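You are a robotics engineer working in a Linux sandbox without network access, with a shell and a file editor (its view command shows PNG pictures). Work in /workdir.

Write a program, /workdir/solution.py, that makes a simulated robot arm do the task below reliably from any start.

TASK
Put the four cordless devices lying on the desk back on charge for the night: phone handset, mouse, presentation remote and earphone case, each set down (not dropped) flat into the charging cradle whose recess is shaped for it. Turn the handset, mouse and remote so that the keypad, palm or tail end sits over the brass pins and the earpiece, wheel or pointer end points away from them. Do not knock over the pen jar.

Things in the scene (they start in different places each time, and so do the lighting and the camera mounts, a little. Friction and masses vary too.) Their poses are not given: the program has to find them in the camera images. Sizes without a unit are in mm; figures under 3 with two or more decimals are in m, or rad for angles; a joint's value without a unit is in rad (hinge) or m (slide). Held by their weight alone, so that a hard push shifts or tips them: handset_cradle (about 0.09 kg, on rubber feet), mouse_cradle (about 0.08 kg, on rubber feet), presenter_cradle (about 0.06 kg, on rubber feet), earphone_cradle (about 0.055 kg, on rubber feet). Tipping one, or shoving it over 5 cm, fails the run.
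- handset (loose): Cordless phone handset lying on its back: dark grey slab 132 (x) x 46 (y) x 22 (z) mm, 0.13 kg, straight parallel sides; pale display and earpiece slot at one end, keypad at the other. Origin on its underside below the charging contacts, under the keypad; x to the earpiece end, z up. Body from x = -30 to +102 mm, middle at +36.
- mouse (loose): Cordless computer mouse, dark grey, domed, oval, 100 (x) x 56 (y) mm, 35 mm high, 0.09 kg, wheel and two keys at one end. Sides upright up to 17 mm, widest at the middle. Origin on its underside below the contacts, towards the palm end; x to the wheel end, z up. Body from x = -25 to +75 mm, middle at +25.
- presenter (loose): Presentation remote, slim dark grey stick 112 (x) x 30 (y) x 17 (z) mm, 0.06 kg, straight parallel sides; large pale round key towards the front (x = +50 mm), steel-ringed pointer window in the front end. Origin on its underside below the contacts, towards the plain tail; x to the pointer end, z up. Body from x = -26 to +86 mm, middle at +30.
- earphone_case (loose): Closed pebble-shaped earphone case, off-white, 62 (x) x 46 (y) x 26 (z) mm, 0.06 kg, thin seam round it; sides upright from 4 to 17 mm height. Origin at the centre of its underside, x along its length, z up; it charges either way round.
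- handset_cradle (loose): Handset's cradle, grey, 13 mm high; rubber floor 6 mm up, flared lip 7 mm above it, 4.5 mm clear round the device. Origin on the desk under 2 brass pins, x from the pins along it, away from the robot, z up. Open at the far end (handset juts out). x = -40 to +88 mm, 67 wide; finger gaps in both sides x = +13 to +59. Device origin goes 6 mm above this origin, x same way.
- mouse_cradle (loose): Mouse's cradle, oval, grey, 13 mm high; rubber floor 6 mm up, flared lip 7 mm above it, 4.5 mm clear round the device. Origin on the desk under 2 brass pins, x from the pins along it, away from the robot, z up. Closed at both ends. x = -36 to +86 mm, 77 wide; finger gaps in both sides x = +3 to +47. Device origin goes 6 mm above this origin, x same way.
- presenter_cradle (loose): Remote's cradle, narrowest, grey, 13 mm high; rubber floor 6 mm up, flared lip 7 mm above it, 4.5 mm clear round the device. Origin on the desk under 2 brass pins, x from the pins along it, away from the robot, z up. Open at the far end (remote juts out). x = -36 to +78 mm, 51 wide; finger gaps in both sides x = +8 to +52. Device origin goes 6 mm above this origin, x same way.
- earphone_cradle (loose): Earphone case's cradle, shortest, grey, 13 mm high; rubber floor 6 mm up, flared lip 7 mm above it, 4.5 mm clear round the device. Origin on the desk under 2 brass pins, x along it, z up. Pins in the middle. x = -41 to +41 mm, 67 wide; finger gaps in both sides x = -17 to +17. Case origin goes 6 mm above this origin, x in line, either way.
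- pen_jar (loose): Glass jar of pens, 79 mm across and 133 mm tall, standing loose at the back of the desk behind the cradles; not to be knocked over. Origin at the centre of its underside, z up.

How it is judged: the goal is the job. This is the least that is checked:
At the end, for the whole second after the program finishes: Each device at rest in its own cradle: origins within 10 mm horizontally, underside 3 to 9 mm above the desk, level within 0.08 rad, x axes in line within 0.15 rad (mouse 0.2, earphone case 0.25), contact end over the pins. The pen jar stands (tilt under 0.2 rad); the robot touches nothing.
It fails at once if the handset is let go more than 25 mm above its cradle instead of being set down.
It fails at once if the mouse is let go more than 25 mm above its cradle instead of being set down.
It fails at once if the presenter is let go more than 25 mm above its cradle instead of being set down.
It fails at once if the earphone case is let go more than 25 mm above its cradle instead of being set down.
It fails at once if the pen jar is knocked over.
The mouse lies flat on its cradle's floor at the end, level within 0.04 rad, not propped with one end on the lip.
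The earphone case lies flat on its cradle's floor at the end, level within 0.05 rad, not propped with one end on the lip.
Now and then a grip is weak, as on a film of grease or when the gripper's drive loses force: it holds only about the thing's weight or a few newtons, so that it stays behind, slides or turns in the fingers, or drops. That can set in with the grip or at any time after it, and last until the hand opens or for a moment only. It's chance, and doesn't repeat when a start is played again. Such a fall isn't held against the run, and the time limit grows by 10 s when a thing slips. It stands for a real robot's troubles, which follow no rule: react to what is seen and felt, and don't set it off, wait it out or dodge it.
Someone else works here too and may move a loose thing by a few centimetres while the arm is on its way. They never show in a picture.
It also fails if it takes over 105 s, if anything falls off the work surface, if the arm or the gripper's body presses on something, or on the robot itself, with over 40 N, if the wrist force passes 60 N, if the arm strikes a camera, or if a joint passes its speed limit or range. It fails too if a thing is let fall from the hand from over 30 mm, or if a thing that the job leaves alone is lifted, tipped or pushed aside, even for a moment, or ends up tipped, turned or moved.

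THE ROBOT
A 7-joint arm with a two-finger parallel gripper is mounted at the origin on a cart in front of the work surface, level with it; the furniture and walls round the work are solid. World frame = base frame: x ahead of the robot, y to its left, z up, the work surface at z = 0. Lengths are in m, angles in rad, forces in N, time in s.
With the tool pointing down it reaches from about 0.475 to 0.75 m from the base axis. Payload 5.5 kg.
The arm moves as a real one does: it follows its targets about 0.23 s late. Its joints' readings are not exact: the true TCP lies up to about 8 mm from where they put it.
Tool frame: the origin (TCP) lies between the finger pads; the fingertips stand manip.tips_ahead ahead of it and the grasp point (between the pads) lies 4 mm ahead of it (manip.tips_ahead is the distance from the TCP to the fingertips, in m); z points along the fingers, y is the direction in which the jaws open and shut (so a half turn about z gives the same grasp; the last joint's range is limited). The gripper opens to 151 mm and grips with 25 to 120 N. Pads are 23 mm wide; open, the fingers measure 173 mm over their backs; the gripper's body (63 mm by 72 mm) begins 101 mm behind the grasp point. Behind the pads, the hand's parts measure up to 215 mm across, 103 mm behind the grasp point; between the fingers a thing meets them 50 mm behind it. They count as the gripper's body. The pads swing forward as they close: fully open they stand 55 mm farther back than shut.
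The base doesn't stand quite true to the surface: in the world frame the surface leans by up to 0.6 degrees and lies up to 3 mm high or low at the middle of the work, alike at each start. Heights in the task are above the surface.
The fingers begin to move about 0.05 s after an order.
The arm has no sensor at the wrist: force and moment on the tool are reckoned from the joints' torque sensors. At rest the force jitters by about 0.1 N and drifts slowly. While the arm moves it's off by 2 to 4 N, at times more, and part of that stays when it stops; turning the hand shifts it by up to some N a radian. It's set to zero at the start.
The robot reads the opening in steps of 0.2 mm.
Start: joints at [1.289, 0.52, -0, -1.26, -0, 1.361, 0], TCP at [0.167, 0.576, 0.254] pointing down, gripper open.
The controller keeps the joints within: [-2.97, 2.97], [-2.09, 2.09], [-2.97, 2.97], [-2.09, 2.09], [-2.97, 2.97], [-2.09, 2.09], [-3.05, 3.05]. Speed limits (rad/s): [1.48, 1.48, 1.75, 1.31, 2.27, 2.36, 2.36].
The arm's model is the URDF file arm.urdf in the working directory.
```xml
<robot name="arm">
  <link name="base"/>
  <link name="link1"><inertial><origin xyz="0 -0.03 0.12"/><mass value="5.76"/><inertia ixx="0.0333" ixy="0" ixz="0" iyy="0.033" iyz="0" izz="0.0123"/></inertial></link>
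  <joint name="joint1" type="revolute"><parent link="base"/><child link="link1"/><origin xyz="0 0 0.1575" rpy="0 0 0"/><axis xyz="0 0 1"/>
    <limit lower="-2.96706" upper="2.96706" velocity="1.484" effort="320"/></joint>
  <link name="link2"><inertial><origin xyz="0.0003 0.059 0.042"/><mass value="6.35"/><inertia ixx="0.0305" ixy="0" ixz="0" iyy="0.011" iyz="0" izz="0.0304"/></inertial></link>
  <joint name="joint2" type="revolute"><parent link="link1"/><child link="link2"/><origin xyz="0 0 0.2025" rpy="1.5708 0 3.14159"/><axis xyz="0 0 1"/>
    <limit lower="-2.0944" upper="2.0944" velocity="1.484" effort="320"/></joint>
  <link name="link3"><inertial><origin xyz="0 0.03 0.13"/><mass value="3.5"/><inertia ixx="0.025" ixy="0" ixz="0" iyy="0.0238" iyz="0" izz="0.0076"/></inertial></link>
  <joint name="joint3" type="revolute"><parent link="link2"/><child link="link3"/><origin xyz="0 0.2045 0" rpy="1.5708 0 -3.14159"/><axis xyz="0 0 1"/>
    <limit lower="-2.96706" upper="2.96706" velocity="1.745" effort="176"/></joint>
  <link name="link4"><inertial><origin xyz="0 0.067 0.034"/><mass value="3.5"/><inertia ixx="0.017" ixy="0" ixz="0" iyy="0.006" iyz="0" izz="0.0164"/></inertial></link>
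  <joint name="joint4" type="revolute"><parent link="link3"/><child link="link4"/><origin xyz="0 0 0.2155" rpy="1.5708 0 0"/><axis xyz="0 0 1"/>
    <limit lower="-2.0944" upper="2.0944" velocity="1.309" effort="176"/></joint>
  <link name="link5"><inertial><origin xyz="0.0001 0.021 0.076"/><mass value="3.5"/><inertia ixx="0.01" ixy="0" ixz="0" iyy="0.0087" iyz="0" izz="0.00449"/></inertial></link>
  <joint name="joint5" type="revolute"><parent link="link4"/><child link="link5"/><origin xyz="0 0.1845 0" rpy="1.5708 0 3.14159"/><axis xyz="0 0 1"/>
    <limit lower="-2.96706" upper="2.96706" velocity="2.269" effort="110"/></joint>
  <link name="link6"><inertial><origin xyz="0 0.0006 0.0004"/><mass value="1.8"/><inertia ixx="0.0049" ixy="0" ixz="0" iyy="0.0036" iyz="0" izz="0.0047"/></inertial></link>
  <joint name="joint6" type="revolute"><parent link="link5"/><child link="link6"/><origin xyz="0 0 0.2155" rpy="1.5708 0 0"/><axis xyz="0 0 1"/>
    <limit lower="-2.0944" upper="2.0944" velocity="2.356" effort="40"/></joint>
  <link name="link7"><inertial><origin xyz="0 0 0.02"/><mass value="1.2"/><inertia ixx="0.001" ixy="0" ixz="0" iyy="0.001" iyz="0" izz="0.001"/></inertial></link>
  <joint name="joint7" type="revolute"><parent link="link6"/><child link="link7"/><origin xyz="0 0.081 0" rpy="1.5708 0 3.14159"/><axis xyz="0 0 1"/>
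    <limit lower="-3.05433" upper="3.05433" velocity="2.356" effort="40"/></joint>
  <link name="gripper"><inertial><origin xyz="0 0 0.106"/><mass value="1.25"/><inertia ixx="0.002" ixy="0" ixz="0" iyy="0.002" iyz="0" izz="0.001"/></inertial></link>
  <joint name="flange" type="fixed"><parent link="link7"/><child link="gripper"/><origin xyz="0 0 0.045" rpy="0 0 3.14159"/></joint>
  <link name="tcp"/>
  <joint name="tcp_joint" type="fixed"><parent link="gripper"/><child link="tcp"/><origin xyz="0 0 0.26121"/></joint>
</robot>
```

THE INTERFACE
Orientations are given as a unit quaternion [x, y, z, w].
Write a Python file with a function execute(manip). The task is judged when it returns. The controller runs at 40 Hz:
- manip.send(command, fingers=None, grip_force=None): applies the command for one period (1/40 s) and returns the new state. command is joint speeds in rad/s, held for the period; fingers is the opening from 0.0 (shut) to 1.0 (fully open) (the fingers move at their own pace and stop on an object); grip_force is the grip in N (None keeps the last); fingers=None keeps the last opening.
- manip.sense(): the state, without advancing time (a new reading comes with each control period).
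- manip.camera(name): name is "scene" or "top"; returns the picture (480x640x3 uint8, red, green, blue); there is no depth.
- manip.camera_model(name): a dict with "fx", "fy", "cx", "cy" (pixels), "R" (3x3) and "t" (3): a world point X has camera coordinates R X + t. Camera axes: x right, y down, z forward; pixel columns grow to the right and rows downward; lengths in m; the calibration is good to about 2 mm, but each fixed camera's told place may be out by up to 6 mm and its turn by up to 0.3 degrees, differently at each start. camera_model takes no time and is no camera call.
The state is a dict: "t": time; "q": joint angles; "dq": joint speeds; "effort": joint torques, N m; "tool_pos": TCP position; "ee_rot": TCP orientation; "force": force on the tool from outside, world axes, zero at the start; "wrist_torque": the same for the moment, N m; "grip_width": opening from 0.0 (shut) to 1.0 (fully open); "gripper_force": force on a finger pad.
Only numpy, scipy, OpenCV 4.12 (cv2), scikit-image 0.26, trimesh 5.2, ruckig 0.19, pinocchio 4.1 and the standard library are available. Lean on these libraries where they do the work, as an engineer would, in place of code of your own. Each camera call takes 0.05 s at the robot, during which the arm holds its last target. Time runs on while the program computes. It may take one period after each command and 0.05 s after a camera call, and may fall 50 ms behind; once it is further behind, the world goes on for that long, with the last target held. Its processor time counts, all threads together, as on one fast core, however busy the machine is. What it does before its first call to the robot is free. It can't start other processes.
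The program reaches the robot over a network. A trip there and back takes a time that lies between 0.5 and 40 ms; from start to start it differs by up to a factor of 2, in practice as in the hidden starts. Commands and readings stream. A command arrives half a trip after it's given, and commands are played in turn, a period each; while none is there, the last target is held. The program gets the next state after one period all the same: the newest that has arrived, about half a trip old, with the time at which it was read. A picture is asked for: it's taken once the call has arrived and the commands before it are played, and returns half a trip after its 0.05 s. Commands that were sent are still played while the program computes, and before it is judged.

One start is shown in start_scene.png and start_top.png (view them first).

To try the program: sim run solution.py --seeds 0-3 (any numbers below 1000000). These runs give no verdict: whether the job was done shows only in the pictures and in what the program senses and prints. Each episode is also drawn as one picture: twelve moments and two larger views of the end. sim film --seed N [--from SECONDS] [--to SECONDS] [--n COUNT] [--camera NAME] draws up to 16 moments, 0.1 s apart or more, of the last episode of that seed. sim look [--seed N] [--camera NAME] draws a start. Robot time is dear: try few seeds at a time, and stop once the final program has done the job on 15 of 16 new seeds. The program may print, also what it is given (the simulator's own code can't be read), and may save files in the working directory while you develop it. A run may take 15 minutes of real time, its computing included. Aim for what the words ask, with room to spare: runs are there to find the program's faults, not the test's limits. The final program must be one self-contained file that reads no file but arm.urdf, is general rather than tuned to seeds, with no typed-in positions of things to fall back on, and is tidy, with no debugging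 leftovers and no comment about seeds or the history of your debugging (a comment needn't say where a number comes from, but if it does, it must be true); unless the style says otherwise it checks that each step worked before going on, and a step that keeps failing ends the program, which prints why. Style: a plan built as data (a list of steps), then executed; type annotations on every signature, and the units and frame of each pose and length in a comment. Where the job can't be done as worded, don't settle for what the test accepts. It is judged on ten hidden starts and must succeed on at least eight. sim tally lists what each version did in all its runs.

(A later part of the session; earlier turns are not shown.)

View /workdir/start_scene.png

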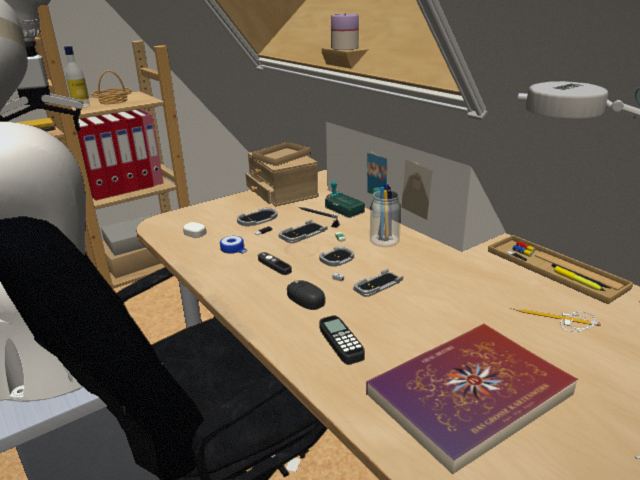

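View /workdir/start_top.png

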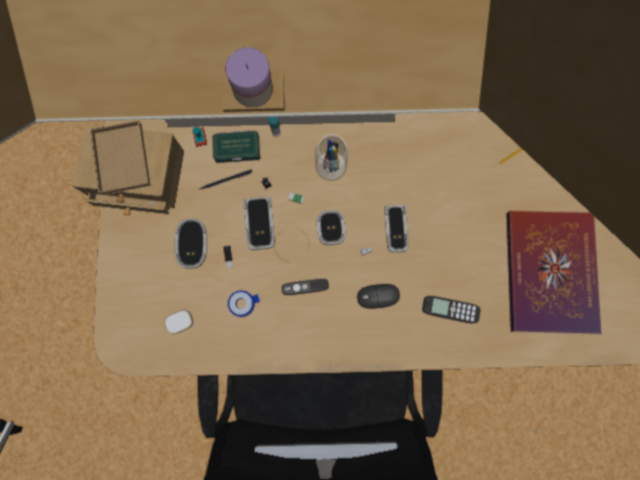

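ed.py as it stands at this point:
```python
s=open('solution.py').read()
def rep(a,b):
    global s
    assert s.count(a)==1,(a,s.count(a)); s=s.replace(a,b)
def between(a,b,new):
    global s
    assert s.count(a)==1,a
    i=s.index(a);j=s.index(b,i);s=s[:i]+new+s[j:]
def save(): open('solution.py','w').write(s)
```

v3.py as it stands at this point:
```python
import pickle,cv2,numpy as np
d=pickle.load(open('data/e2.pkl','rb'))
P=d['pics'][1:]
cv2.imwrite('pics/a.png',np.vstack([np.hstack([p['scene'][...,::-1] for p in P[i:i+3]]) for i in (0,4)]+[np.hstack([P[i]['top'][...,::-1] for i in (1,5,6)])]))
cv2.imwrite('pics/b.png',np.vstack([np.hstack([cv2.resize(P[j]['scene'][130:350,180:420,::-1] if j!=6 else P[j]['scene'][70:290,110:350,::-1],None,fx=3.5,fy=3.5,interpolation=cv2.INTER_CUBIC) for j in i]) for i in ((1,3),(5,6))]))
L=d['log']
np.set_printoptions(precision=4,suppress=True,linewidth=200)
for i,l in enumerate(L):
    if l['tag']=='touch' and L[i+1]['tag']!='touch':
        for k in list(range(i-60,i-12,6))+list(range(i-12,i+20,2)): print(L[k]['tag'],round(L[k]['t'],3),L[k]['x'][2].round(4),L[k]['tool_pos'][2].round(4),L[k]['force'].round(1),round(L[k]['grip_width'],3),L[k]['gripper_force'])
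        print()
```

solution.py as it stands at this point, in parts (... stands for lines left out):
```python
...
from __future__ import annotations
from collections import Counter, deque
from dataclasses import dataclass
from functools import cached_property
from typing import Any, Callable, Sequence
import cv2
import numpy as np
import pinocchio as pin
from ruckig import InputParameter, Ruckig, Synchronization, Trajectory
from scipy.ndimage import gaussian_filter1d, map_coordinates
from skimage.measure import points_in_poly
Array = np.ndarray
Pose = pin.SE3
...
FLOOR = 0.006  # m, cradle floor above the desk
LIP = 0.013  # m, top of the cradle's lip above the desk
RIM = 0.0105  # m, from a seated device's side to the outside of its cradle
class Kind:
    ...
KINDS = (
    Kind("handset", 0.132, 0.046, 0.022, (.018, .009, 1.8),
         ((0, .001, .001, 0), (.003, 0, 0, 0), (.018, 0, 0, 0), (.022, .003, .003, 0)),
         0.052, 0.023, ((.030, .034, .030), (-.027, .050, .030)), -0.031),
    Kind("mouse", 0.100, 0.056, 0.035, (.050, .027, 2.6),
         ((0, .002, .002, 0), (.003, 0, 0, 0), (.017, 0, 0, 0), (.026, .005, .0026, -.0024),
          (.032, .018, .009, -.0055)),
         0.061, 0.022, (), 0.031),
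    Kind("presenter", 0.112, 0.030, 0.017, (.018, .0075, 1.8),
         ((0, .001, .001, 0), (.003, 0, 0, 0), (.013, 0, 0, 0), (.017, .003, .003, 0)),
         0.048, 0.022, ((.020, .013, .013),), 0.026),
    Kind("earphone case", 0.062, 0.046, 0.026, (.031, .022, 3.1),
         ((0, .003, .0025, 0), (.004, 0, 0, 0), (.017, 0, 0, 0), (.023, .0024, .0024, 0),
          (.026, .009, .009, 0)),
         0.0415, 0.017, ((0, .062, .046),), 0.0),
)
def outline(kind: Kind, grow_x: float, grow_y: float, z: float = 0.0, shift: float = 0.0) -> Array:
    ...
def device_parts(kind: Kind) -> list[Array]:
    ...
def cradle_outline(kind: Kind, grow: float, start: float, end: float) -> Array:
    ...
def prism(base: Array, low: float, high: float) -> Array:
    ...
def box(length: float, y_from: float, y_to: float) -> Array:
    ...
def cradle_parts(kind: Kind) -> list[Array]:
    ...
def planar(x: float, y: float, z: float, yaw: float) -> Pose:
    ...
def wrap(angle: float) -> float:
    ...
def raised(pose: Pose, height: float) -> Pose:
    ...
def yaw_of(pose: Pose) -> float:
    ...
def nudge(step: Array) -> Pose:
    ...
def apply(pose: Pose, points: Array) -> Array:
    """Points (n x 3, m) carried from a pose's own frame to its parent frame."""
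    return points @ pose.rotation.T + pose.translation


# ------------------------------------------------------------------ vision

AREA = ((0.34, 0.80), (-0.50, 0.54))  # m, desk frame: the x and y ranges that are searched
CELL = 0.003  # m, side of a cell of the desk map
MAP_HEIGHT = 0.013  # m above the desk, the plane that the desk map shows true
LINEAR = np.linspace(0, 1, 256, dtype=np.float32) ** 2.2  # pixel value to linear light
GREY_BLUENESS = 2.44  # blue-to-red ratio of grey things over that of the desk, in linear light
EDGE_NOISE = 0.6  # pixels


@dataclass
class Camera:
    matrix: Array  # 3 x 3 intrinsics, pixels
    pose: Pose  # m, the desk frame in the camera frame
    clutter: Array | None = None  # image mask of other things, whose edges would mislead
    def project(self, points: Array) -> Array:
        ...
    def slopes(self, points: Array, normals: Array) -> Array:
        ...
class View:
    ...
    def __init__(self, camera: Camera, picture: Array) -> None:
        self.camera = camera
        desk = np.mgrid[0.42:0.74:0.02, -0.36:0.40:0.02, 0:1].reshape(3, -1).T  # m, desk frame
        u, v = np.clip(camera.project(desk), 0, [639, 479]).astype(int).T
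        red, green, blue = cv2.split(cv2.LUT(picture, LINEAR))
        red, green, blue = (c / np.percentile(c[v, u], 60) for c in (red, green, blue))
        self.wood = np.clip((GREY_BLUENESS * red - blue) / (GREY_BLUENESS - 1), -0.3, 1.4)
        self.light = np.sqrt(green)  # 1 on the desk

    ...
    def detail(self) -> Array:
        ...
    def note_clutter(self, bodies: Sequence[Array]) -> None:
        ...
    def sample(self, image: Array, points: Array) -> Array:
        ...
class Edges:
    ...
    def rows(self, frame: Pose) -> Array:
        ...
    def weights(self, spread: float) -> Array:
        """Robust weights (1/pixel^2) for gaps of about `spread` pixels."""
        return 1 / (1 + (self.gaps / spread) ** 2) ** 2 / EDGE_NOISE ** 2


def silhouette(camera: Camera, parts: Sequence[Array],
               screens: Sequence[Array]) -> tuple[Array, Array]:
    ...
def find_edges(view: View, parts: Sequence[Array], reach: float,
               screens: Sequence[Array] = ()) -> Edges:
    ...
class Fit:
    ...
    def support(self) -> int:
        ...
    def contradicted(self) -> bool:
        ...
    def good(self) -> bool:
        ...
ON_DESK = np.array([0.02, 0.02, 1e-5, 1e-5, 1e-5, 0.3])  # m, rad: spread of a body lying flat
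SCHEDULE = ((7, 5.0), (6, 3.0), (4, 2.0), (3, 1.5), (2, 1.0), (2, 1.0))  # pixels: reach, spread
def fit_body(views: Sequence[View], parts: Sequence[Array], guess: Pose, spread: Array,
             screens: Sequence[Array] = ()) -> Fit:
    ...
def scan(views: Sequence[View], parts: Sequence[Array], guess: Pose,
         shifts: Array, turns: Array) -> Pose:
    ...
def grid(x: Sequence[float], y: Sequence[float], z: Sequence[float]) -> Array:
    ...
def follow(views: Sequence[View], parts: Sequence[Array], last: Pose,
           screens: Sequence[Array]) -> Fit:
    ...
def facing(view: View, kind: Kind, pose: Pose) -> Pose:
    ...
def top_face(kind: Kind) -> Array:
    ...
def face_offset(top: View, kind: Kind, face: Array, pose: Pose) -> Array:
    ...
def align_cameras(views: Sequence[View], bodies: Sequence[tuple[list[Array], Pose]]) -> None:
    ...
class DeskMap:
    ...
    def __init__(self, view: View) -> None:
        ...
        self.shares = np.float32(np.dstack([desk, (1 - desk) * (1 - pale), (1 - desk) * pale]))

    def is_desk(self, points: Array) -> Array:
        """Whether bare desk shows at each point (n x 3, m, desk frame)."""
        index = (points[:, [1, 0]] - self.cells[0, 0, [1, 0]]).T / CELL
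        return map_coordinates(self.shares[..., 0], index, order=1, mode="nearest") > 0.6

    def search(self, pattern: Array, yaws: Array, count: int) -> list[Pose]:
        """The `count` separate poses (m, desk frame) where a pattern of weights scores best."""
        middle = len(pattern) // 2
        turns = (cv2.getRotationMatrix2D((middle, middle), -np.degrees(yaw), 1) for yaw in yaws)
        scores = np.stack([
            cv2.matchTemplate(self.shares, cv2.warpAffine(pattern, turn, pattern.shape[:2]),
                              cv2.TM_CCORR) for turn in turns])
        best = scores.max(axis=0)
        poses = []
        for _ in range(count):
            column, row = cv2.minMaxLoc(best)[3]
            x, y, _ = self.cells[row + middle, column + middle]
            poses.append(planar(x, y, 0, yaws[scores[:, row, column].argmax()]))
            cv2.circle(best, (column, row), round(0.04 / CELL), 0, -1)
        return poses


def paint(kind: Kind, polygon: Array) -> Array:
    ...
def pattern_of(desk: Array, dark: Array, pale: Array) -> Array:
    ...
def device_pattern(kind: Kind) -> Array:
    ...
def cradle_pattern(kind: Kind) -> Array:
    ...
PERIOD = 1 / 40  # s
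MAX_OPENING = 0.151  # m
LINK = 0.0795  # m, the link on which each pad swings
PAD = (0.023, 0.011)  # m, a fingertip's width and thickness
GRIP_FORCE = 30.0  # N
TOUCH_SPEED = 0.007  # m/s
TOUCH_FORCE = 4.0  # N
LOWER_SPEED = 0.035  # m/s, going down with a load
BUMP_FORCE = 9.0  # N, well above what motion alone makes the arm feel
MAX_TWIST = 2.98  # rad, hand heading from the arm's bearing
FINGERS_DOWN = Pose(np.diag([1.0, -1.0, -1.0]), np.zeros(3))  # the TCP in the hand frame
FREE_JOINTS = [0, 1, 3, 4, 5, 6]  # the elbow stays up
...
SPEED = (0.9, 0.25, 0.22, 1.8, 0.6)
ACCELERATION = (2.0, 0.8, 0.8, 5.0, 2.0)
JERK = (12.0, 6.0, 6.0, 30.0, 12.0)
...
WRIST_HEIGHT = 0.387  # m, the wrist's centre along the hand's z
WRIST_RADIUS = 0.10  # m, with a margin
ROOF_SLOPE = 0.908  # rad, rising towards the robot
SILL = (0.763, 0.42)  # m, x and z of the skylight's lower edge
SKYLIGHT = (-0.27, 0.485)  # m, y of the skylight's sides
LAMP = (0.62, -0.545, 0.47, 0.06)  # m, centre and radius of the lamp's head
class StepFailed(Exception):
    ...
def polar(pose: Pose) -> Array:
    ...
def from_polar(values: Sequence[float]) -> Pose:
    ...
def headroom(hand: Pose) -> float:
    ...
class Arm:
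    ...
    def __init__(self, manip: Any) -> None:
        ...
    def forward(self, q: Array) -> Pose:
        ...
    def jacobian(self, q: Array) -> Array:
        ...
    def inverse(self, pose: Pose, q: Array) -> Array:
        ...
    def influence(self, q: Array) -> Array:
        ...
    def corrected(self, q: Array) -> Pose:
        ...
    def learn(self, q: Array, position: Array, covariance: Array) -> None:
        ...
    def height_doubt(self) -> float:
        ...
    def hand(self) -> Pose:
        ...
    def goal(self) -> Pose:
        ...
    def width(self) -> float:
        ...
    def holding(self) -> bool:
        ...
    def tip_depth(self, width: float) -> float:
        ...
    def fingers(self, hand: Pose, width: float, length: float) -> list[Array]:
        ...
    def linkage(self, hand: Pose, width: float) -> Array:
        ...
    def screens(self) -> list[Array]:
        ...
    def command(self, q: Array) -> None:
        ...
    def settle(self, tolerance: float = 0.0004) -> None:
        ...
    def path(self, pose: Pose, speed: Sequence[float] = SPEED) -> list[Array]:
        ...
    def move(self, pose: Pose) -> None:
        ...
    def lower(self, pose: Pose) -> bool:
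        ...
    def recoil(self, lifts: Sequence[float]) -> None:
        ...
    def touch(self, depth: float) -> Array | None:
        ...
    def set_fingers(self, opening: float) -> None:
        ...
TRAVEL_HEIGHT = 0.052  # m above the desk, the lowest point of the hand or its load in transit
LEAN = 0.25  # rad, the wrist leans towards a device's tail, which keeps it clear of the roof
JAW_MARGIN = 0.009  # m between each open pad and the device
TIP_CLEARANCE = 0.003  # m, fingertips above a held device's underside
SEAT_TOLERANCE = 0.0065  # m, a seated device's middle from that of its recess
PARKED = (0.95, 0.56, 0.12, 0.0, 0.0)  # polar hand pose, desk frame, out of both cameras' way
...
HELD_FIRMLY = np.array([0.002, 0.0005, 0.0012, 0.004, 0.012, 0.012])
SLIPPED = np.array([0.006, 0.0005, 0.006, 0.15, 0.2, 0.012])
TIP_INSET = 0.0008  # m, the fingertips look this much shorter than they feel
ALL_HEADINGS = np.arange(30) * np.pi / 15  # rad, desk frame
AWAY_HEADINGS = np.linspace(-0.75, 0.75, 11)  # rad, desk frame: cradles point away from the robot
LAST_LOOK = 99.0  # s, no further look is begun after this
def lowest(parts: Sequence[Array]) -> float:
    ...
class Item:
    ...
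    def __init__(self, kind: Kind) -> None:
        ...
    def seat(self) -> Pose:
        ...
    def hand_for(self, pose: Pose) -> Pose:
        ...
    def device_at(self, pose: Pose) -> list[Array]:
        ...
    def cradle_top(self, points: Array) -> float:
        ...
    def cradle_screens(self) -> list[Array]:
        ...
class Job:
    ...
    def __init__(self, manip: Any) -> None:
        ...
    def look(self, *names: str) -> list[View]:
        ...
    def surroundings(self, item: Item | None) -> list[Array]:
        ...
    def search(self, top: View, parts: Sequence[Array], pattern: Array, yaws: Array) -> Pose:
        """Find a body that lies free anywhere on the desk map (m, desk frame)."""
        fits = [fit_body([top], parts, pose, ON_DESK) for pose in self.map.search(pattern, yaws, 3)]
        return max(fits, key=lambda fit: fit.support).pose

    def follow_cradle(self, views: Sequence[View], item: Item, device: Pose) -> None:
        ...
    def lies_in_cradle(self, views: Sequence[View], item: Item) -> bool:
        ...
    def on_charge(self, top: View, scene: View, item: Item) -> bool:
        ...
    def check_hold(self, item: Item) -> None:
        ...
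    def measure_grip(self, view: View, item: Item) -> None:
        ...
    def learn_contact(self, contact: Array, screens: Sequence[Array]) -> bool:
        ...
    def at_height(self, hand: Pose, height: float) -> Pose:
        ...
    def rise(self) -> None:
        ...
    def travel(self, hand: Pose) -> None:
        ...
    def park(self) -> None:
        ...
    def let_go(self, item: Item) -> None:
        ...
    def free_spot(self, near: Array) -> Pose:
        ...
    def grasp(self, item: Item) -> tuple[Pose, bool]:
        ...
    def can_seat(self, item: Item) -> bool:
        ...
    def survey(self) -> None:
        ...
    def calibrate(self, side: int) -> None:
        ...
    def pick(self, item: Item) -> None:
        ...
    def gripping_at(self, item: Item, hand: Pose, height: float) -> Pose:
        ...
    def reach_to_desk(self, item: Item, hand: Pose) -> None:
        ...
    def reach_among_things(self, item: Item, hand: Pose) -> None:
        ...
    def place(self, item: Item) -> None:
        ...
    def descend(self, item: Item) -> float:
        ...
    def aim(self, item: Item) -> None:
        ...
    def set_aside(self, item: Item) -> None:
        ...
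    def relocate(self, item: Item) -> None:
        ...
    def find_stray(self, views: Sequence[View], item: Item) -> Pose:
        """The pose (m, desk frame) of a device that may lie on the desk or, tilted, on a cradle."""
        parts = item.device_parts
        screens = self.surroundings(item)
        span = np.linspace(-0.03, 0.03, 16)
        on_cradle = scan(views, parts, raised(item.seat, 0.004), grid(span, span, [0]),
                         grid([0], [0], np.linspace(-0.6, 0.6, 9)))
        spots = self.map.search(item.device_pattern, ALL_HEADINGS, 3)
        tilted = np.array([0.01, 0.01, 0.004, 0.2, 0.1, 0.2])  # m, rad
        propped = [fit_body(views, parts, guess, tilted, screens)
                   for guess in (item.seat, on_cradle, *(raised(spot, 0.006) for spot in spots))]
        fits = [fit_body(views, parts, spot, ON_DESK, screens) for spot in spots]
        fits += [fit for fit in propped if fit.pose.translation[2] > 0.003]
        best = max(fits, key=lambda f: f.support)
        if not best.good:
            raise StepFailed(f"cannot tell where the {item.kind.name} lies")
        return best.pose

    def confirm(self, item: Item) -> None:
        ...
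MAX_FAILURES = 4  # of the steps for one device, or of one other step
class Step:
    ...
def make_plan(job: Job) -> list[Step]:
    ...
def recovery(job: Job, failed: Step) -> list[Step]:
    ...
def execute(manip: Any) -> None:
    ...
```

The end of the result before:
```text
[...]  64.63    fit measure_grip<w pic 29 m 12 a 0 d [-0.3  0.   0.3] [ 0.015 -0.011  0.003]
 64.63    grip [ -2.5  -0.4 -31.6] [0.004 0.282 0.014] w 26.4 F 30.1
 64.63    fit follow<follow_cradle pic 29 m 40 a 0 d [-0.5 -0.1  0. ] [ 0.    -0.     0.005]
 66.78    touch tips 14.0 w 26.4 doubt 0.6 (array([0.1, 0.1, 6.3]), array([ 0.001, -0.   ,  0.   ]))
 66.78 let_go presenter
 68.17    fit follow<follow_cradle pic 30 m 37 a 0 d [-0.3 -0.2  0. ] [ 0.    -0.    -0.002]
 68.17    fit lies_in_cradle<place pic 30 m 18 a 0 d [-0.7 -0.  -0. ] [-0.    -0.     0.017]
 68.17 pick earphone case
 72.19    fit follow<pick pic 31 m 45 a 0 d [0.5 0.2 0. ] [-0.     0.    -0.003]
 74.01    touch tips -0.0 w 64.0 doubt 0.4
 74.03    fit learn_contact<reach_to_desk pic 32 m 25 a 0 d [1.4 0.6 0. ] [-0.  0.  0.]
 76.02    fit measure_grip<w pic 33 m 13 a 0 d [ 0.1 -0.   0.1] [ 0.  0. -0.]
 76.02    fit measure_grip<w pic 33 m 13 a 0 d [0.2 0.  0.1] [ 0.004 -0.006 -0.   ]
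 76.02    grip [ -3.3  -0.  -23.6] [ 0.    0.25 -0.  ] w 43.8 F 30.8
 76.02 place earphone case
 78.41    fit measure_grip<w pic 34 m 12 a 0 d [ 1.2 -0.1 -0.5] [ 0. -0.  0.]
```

```bash
cd /workdir; sed -n '/pick earphone/,$p' data/r24254953.txt | head -24; python3 - <<'E'
import pickle,cv2,numpy as np
from solution import *
d=pickle.load(open('data/r24254953.pkl','rb'));C={k:Camera(m,Pose(h)) for k,(m,h) in d['cams'].items()}
o=[]
for i in (1,30,32,33):
    im=d['pics'][i][2];v=View(C['scene'],im)
    o.append(np.vstack([cv2.resize(x[180:340,200:360],None,fx=3,fy=3) for x in (im[...,::-1],cv2.cvtColor(np.uint8(v.wood.clip(0,1.25)*200),cv2.COLOR_GRAY2BGR))]))
cv2.imwrite('pics/b.png',np.hstack(o))
print([(f[0],f[1],f[2][0].mean(0).round(3)) for f in d['fits'] if 'survey' in f[1] and f[1].startswith('survey') or f[0] in(30,33)])
E
```

View /workdir/pics/b.png

```text
 72.17 pick earphone case
 74.52    fit follow<pick pic 30 m 0 a 41 d [0. 0. 0.] [ 0. -0.  0.]
 74.52    fit follow<pick pic 30 m 0 a 25 d [0. 0. 0.] [ 0. -0.  0.]
 74.52 set_aside earphone case
 74.81 relocate earphone case
 76.91    fit follow<follow_cradle pic 32 m 154 a 0 d [0.  0.1 0. ] [-0.    -0.     0.005]
 76.91    fit lies_in_cradle<on_charge pic 32 m 8 a 6 d [ -8.6 -11.1  -0. ] [-0.     0.    -0.063]
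 76.91    fit find_stray<relocate pic 32 m 0 a 6 d [ 0.9 -6.  -1.6] [-0.022 -0.001  0.006]
 76.91    fit find_stray<relocate pic 32 m 6 a 23 d [ 7.4  4.  -3. ] [-0.158  0.054  0.069]
 76.91    fit find_stray<relocate pic 32 m 13 a 0 d [ 3.   0.1 -4.5] [-0.105  0.006 -0.193]
 76.91    fit find_stray<relocate pic 32 m 0 a 3 d [0. 0. 0.] [ 0. -0.  0.]
 76.91    fit find_stray<relocate pic 32 m 1 a 72 d [ 5.9 -0.2 -0.2] [-0.     0.006 -0.005]
 76.91    fit find_stray<relocate pic 32 m 11 a 0 d [ 2.7  1.8 -0. ] [-0.     0.    -0.176]
 76.91    fit find_stray<relocate pic 32 m 0 a 0 d [0. 0. 0.] [ 0. -0.  0.]
 76.91    fit find_stray<relocate pic 32 m 0 a 69 d [0. 0. 0.] [ 0. -0.  0.]
 76.91 pick earphone case
 80.14    fit follow<pick pic 33 m 3 a 0 d [0.6 0.9 0. ] [-0.    -0.    -0.001]
 80.14    fit follow<pick pic 33 m 4 a 0 d [0.8 1.6 0. ] [ 0.    -0.     0.035]
 80.14 set_aside earphone case
 80.43 relocate earphone case
 83.31    fit follow<follow_cradle pic 35 m 154 a 0 d [-0. -0.  0.] [-0.    -0.     0.002]
 83.31    fit lies_in_cradle<on_charge pic 35 m 9 a 6 d [ -8.7 -11.   -0. ] [-0.     0.    -0.066]
 83.31    fit find_stray<relocate pic 35 m 10 a 0 d [ -3.6 -10.9  -5.7] [ 0.012 -0.019  0.028]
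 83.31    fit find_stray<relocate pic 35 m 7 a 5 d [-1.4 15.3 -3.7] [-0.089  0.03   0.026]
[(1, 'survey<w', array([0.428, 0.373, 0.011])), (1, 'survey<w', array([ 0.637, -0.028,  0.004])), (1, 'survey<w', array([ 0.441, -0.302,  0.016])), (1, 'survey<w', array([0.621, 0.297, 0.004])), (1, 'survey<w', array([0.465, 0.191, 0.008])), (1, 'survey<w', array([ 0.615, -0.204,  0.004])), (1, 'survey<w', array([0.436, 0.339, 0.014])), (1, 'survey<w', array([0.633, 0.126, 0.004])), (30, 'follow<pick', array([0.436, 0.339, 0.014])), (30, 'follow<pick', array([0.459, 0.41 , 0.014])), (33, 'follow<pick', array([ 0.497, -0.001,  0.014])), (33, 'follow<pick', array([ 0.497, -0.001,  0.014]))]
```

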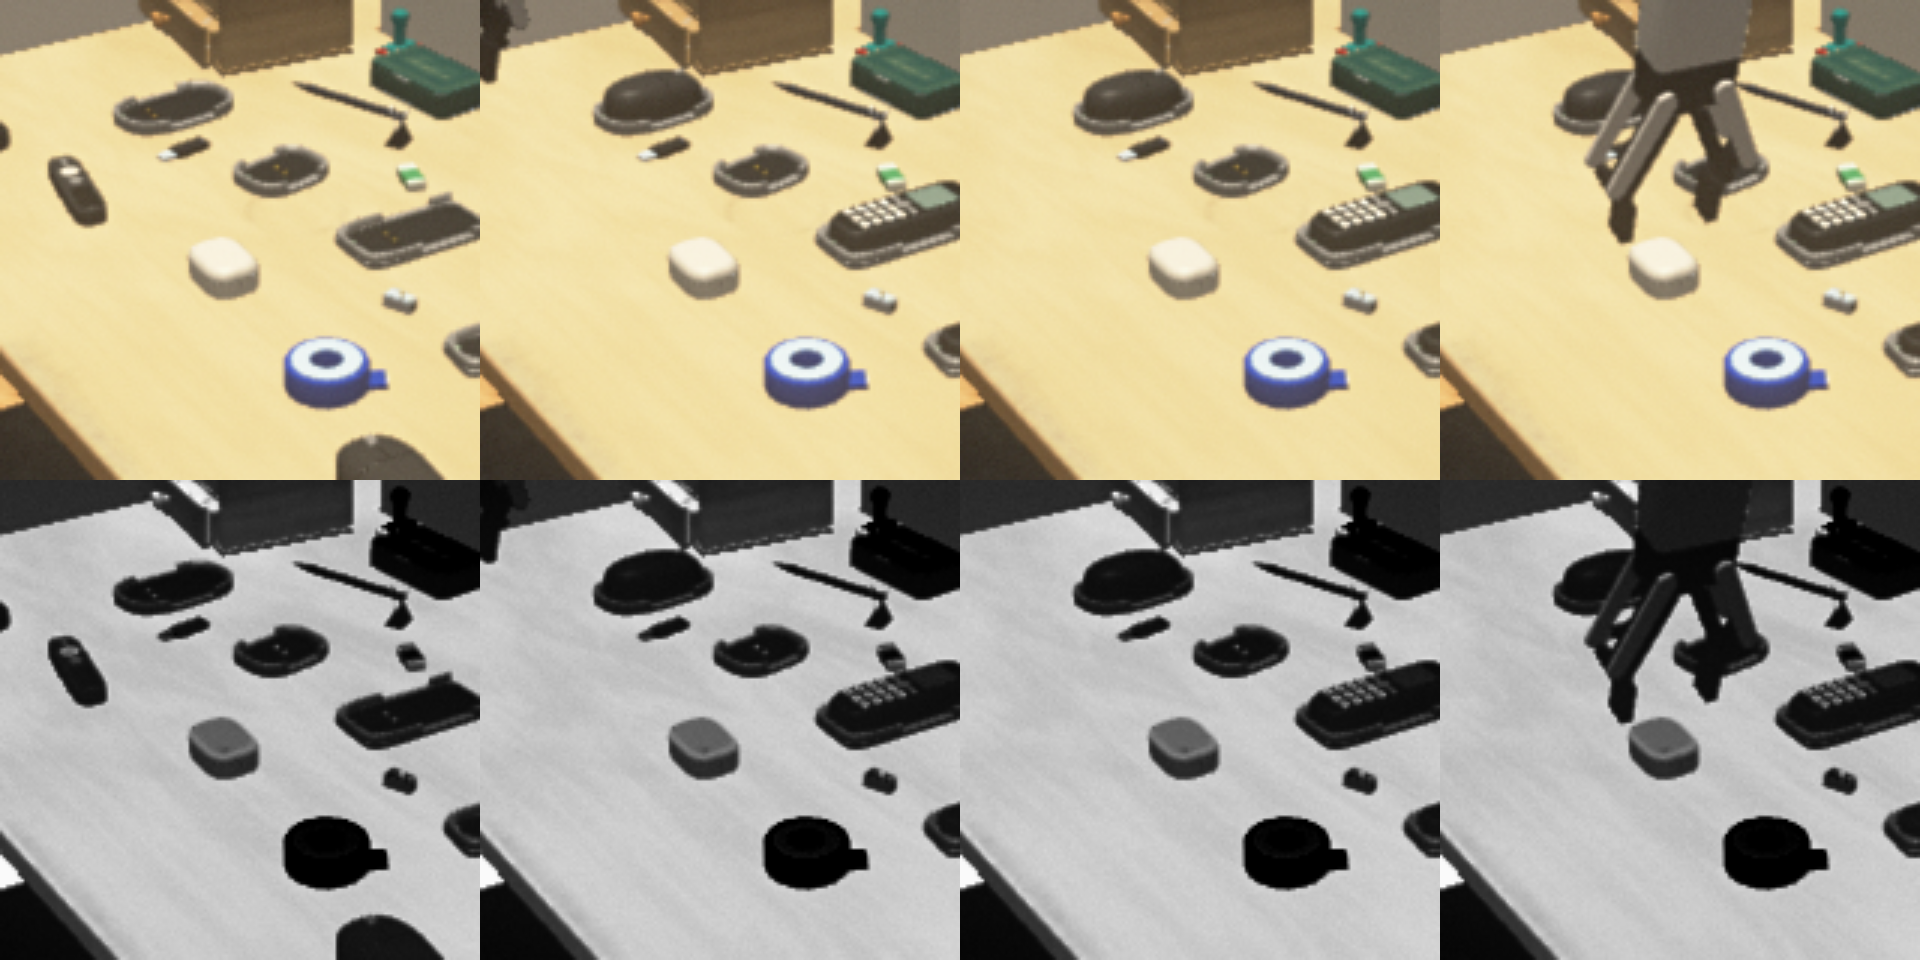

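```bash
cd /workdir; export OMP_NUM_THREADS=1; cat > t12.py <<'E'
import pickle,glob
from solution import *
np.set_printoptions(precision=2,suppress=True)
seen=set()
for f in sorted(glob.glob('data/r*.pkl')):
    d=pickle.load(open(f,'rb'));C={k:Camera(m,Pose(h)) for k,(m,h) in d['cams'].items()}
    key=tuple((d['pics'][0][2].mean((0,1))*2).round())
    if key in seen: continue
    seen.add(key)
    V=[View(C[n],im) for n,_,im in d['pics'][:2]];M=DeskMap(V[0])
    p=M.search(device_pattern(KINDS[3]),ALL_HEADINGS,1)[0];o=[]
    bare=cv2.erode(np.uint8(M.shares[...,0]>.9),np.ones((9,9),np.uint8))>0
    c=M.cells[bare];c=c[(c[:,0]>.39)&(c[:,0]<.7)&(c[:,1]>-.4)&(c[:,1]<.45)]
    for v,(n,_,im) in zip(V,d['pics'][:2]):
        L=LINEAR[im];r,b=(v.sample(L[...,k],c) for k in(0,2));r0,b0=np.percentile(r,60),np.percentile(b,60)
        w=v.sample(v.wood,c);ok=cv2.erode(np.uint8(v.wood>.6),np.ones((5,5),np.uint8));k=v.sample(ok,c)>0
        P=apply(p,top_face(KINDS[3])*.7+[0,0,.011])
        o+=[n,'desk w',np.percentile(w[k],[1,99]),'b',np.percentile(b[k]/b0,[1,99]),'case w %.2f r %.2f b %.2f |'%(v.sample(v.wood,P).mean(),v.sample(L[...,0],P).mean()/r0,v.sample(L[...,2],P).mean()/b0)]
    print(f[5:-4],*o)
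E
python3 t12.py
```

```text
r23174360 top desk w [0.98 1.05] b [0.85 1.1 ] case w 0.23 r 1.13 b 2.44 | scene desk w [0.95 1.06] b [0.82 1.11] case w 0.07 r 0.88 b 2.03 |
r23183104 top desk w [0.94 1.11] b [0.83 1.14] case w -0.07 r 0.86 b 2.21 | scene desk w [0.95 1.05] b [0.83 1.1 ] case w 0.16 r 0.90 b 1.95 |
r23421025 top desk w [0.95 1.03] b [0.85 1.11] case w 0.14 r 1.26 b 2.85 | scene desk w [0.95 1.07] b [0.83 1.11] case w 0.09 r 0.89 b 2.02 |
r23421159 top desk w [0.98 1.04] b [0.85 1.11] case w -0.19 r 1.28 b 3.42 | scene desk w [0.96 1.07] b [0.82 1.11] case w 0.35 r 1.16 b 2.31 |
r23445249 top desk w [0.95 1.07] b [0.84 1.12] case w -0.12 r 1.18 b 3.03 | scene desk w [0.94 1.05] b [0.82 1.11] case w 0.07 r 0.88 b 1.99 |
r23459831 top desk w [0.96 1.02] b [0.85 1.11] case w -0.21 r 1.28 b 3.38 | scene desk w [0.96 1.06] b [0.82 1.11] case w 0.34 r 1.13 b 2.26 |
r23525643 top desk w [0.97 1.03] b [0.84 1.1 ] case w -0.23 r 1.28 b 3.42 | scene desk w [0.95 1.04] b [0.82 1.1 ] case w 0.16 r 1.13 b 2.47 |
r23549405 top desk w [0.99 1.05] b [0.85 1.1 ] case w -0.10 r 1.26 b 3.25 | scene desk w [0.98 1.05] b [0.82 1.11] case w 0.14 r 1.03 b 2.30 |
r23623873 top desk w [0.96 1.04] b [0.84 1.1 ] case w 0.19 r 1.28 b 2.82 | scene desk w [0.94 1.06] b [0.81 1.1 ] case w 0.47 r 1.06 b 1.88 |
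r23745709 top desk w [0.97 1.02] b [0.85 1.1 ] case w -0.22 r 1.28 b 3.43 | scene desk w [0.95 1.06] b [0.82 1.11] case w 0.25 r 1.09 b 2.28 |
r24248757 top desk w [0.96 1.04] b [0.85 1.1 ] case w 0.09 r 0.96 b 2.21 | scene desk w [0.95 1.05] b [0.83 1.1 ] case w 0.16 r 0.88 b 1.90 |
```

```bash
cd /workdir; export OMP_NUM_THREADS=1; cat > t13.py <<'E'
import pickle,glob
from solution import *
seen=set()
for f in sorted(glob.glob('data/r*.pkl')):
    d=pickle.load(open(f,'rb'));C={k:Camera(m,Pose(h)) for k,(m,h) in d['cams'].items()}
    key=tuple((d['pics'][0][2].mean((0,1))*2).round())
    if key in seen: continue
    seen.add(key)
    V=[View(C[n],im) for n,_,im in d['pics'][:2]];M=DeskMap(V[0]);print(f[5:-4],[round(getattr(c,'blueness',0),2) for c in C.values()],end=' ')
    for k in KINDS:
        for parts,pat,y in ((device_parts(k),device_pattern(k),ALL_HEADINGS),(cradle_parts(k),cradle_pattern(k),AWAY_HEADINGS)):
            F=[fit_body(V[:1],parts,p,ON_DESK) for p in M.search(pat,y,3)]
            b=max(F,key=lambda f:f.support)
            print([f.support for f in F],fit_body(V[1:],parts,b.pose,ON_DESK).support,end=' ')
    print()
E
python3 t13.py; python3 - <<'E'
from ed import *
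between("GREY_BLUENESS = 2.44","EDGE_NOISE","")
rep("    clutter: Array | None = None","    blueness: float | None = None  # blue-to-red ratio of white things over that of the desk\n    clutter: Array | None = None")
rep("        self.wood = np.clip((GREY_BLUENESS * red - blue) / (GREY_BLUENESS - 1), -0.3, 1.4)\n",'''        if camera.blueness is None:
            area = np.mgrid[0.40:0.60:0.003, -0.40:0.46:0.003, 0:1].reshape(3, -1).T
            r, b = self.sample(red, area), self.sample(blue, area)
            white = (r > 0.75) & (b > 1.55)
            ratio = np.median(b[white] / r[white]) if white.any() else 2.4
            camera.blueness = float(np.clip(ratio, 1.75, 2.6))
        self.wood = np.clip((camera.blueness * red - blue) / (camera.blueness - 1), -0.3, 1.4)
''')
save()
E
python3 t13.py
```

```text
r23174360 [0, 0] [97, 5, -38] 112 [151, -17, -115] 99 [76, -20, 31] 54 [156, 47, -68] 75 [78, 36, -107] 45 [125, 29, 67] 73 [54, 30, 39] 55 [114, 55, 50] 56 
r23183104 [0, 0] [97, 4, 14] 57 [146, -20, -116] 89 [76, -26, 34] 64 [148, 50, -84] 91 [78, 39, -105] 73 [124, 35, 67] 67 [54, 31, 39] 52 [119, 56, 48] 58 
r23421025 [0, 0] [95, 3, -35] 77 [149, -12, -42] 94 [75, -27, 34] 47 [152, 51, -69] 81 [74, 35, 36] 50 [123, 27, 66] 70 [54, 28, 38] 39 [110, 54, 48] 54 
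r23421159 [0, 0] [97, -38, 7] 54 [-12, 145, -117] 81 [75, -25, 28] 69 [144, 39, -80] 96 [76, -101, -18] 78 [120, 33, 52] 70 [45, 29, 39] 45 [114, 65, 55] 58 
r23445249 [0, 0] [95, 2, -38] 75 [146, -16, -42] 82 [77, -28, 32] 69 [148, 30, -70] 91 [77, 59, -103] 43 [121, 26, 67] 68 [53, 38, 29] 45 [110, 56, 48] 53 
r23459831 [0, 0] [97, -37, -2] 79 [156, -20, -113] 82 [77, -15, 32] 53 [149, 41, -83] 95 [76, 20, -110] 57 [127, 31, 69] 68 [55, 39, 31] 64 [119, 55, 64] 65 
r23525643 [0, 0] [98, -37, 6] 96 [157, -21, -116] 98 [76, -17, 27] 65 [158, 42, -88] 74 [78, 37, -105] 46 [127, 27, 68] 69 [56, 40, 29] 39 [118, 58, 60] 63 
r23549405 [0, 0] [97, -38, -40] 56 [152, -21, -34] 84 [75, -26, 36] 70 [149, 52, -73] 95 [76, -103, -96] 57 [121, 33, 67] 71 [53, 39, 31] 50 [110, 58, 55] 55 
r23623873 [0, 0] [99, -36, 17] 64 [-25, 151, -118] 89 [77, -21, 30] 83 [142, 43, -92] 70 [76, 42, -114] 46 [123, 31, 69] 85 [11, 30, 39] 29 [117, 66, 55] 58 
r23745709 [0, 0] [96, -36, 17] 111 [147, -4, -118] 96 [75, -19, 30] 77 [147, 49, -76] 82 [75, -101, 33] 51 [124, 33, 67] 69 [53, 39, 29] 45 [116, 56, 68] 59 
r24248757 [0, 0] [94, -37, 11] 66 [146, -16, -113] 84 [75, -16, 38] 60 [149, 48, -71] 90 [75, 55, -100] 79 [120, 35, 66] 75 [55, 37, 28] 42 [112, 56, 54] 56 
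r23174360 [2.16, 2.33] [97, 4, -38] 112 [151, -17, -112] 99 [76, -23, 31] 54 [156, 52, -66] 75 [78, 36, -107] 45 [125, 31, 67] 73 [54, 30, 39] 55 [114, 56, 50] 56 
r23183104 [2.57, 2.19] [97, 4, 16] 57 [146, -20, -117] 90 [76, -29, 34] 64 [148, 50, -83] 91 [78, 39, -12] 73 [124, 35, 67] 67 [54, 31, 39] 52 [119, 56, 48] 58 
r23421025 [2.29, 2.32] [95, 3, -35] 76 [149, -14, -42] 94 [75, -30, 35] 47 [152, 51, -69] 81 [74, 35, 36] 50 [123, 27, 66] 70 [54, 29, 38] 39 [110, 54, 48] 54 
r23421159 [2.6, 2.01] [97, -38, 7] 54 [-11, 145, -119] 81 [75, -25, 27] 69 [144, 36, -82] 95 [76, -18, 39] 78 [121, 52, 32] 70 [51, 29, 39] 45 [113, 64, 55] 58 
r23445249 [2.59, 2.35] [95, 2, -38] 75 [146, -17, -42] 82 [77, -28, 32] 69 [148, 31, -70] 91 [77, 47, -103] 43 [121, 26, 67] 68 [53, 37, 29] 45 [110, 54, 48] 53 
r23459831 [2.6, 2.01] [97, -36, -2] 79 [156, -20, -113] 82 [77, -15, 33] 53 [149, 35, -83] 95 [76, 23, -110] 57 [127, 31, 69] 67 [55, 39, 31] 64 [119, 55, 64] 65 
r23525643 [2.6, 2.23] [98, -37, 6] 96 [157, -21, -108] 98 [76, -19, 27] 65 [158, 42, -88] 74 [78, 37, -105] 46 [127, 25, 68] 68 [56, 39, 29] 39 [118, 58, 60] 64 
r23549405 [2.55, 2.26] [97, -38, -40] 56 [151, -21, -34] 84 [75, -25, 36] 70 [149, 51, -73] 95 [76, -103, -96] 57 [121, 32, 67] 71 [53, 39, 31] 50 [110, 58, 55] 55 
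r23623873 [2.26, 1.82] [99, 16, -36] 64 [-26, 150, -118] 88 [77, -21, 31] 83 [142, 42, -92] 68 [76, 40, -114] 46 [123, 21, 69] 85 [45, 30, 39] 47 [118, 54, 66] 58 
r23745709 [2.6, 2.11] [96, -36, 17] 111 [147, -6, -118] 96 [75, -19, 30] 77 [147, 50, -76] 83 [75, 35, -101] 51 [124, 30, 67] 69 [53, 39, 29] 45 [115, 55, 68] 59 
r24248757 [2.31, 2.23] [94, -37, 11] 66 [146, -16, -111] 84 [75, -14, 38] 60 [149, 48, -71] 90 [75, 53, -99] 79 [120, 35, 66] 75 [55, 37, 28] 42 [112, 56, 53] 56
```

```bash
cd /workdir; export OMP_NUM_THREADS=1; python3 - <<'E'
from ed import *
rep("np.median(b[white] / r[white])","np.percentile(b[white] / r[white], 25)")
rep('''yaws: Array, count: int) -> list[Pose]:
        """The `count` separate poses (m, desk frame) where a pattern of weights scores best."""''','''yaws: Array, slack: float) -> list[Pose]:
        """Up to four separate poses (m, desk frame) where a pattern of weights scores within
        `slack` of its best."""''')
rep("        poses = []\n        for _ in range(count):\n","        least, poses = max(best.max() - slack, 0), []\n        while len(poses) < 4 and best.max() > least:\n")
rep("        fits = [fit_body([top], parts, pose, ON_DESK) for pose in self.map.search(pattern, yaws, 3)]\n","        poses = self.map.search(pattern, yaws, 0.15)\n        fits = [fit_body([top], parts, pose, ON_DESK) for pose in poses]\n")
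rep("ALL_HEADINGS, 3)","ALL_HEADINGS, 0.25)")
save()
E
sed -i 's/M.search(pat,y,3)/M.search(pat,y,.15)/' t13.py; python3 t13.py
```

```text
r23174360 [2.15, 2.29] [97] 112 [151, -17] 99 [76] 54 [156] 75 [78] 45 [125] 73 [54] 55 [114, 56] 56 
r23183104 [2.55, 2.15] [97] 57 [146, -20] 90 [76, -29] 64 [148] 91 [78, 39] 73 [124] 67 [54] 52 [119, 56] 58 
r23421025 [2.18, 2.27] [95] 76 [149, -15] 94 [75, -30] 47 [152] 81 [74] 50 [123] 70 [54] 39 [110, 54] 54 
r23421159 [2.35, 1.97] [97] 54 [-9, 145] 81 [75, -24, 28, 32] 69 [144, 41] 95 [76, -101, -18, 37] 78 [120] 70 [43] 45 [114, 65, 55, 53] 58 
r23445249 [2.58, 2.32] [95] 75 [146, -16] 82 [77, -28] 69 [148] 91 [77, 47] 43 [121] 68 [53] 45 [110, 54] 53 
r23459831 [2.42, 1.98] [97] 79 [156, -20] 82 [77, -15] 53 [149] 95 [76, 20] 57 [127] 67 [55] 64 [119, 56, 64] 65 
r23525643 [2.52, 2.16] [98] 96 [157, -21] 98 [76, -19] 65 [158] 74 [78, 37, -105] 46 [127] 68 [56] 39 [118, 58, 60, 51] 64 
r23549405 [2.42, 2.23] [97] 56 [152, -21] 83 [75, -26, 36, -10] 70 [149, 52] 95 [76, -103, -98, -39] 57 [121] 71 [53] 50 [110, 58, 55, 49] 55 
r23623873 [2.13, 1.8] [99] 64 [-26, 150] 88 [77, -20] 83 [142] 68 [76, 40, -114, -99] 46 [123] 85 [53, 29] 47 [118, 54, 66, 53] 58 
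r23745709 [2.42, 2.07] [96] 111 [147, -4] 96 [75, -19] 77 [147] 83 [75, -101, 33, -61] 51 [124] 69 [53] 45 [116, 56, 68, 47] 59 
r24248757 [2.29, 2.19] [94] 66 [148, -16] 84 [75, -14] 60 [149] 90 [75, 53] 79 [120] 75 [55] 42 [112, 56] 56
```

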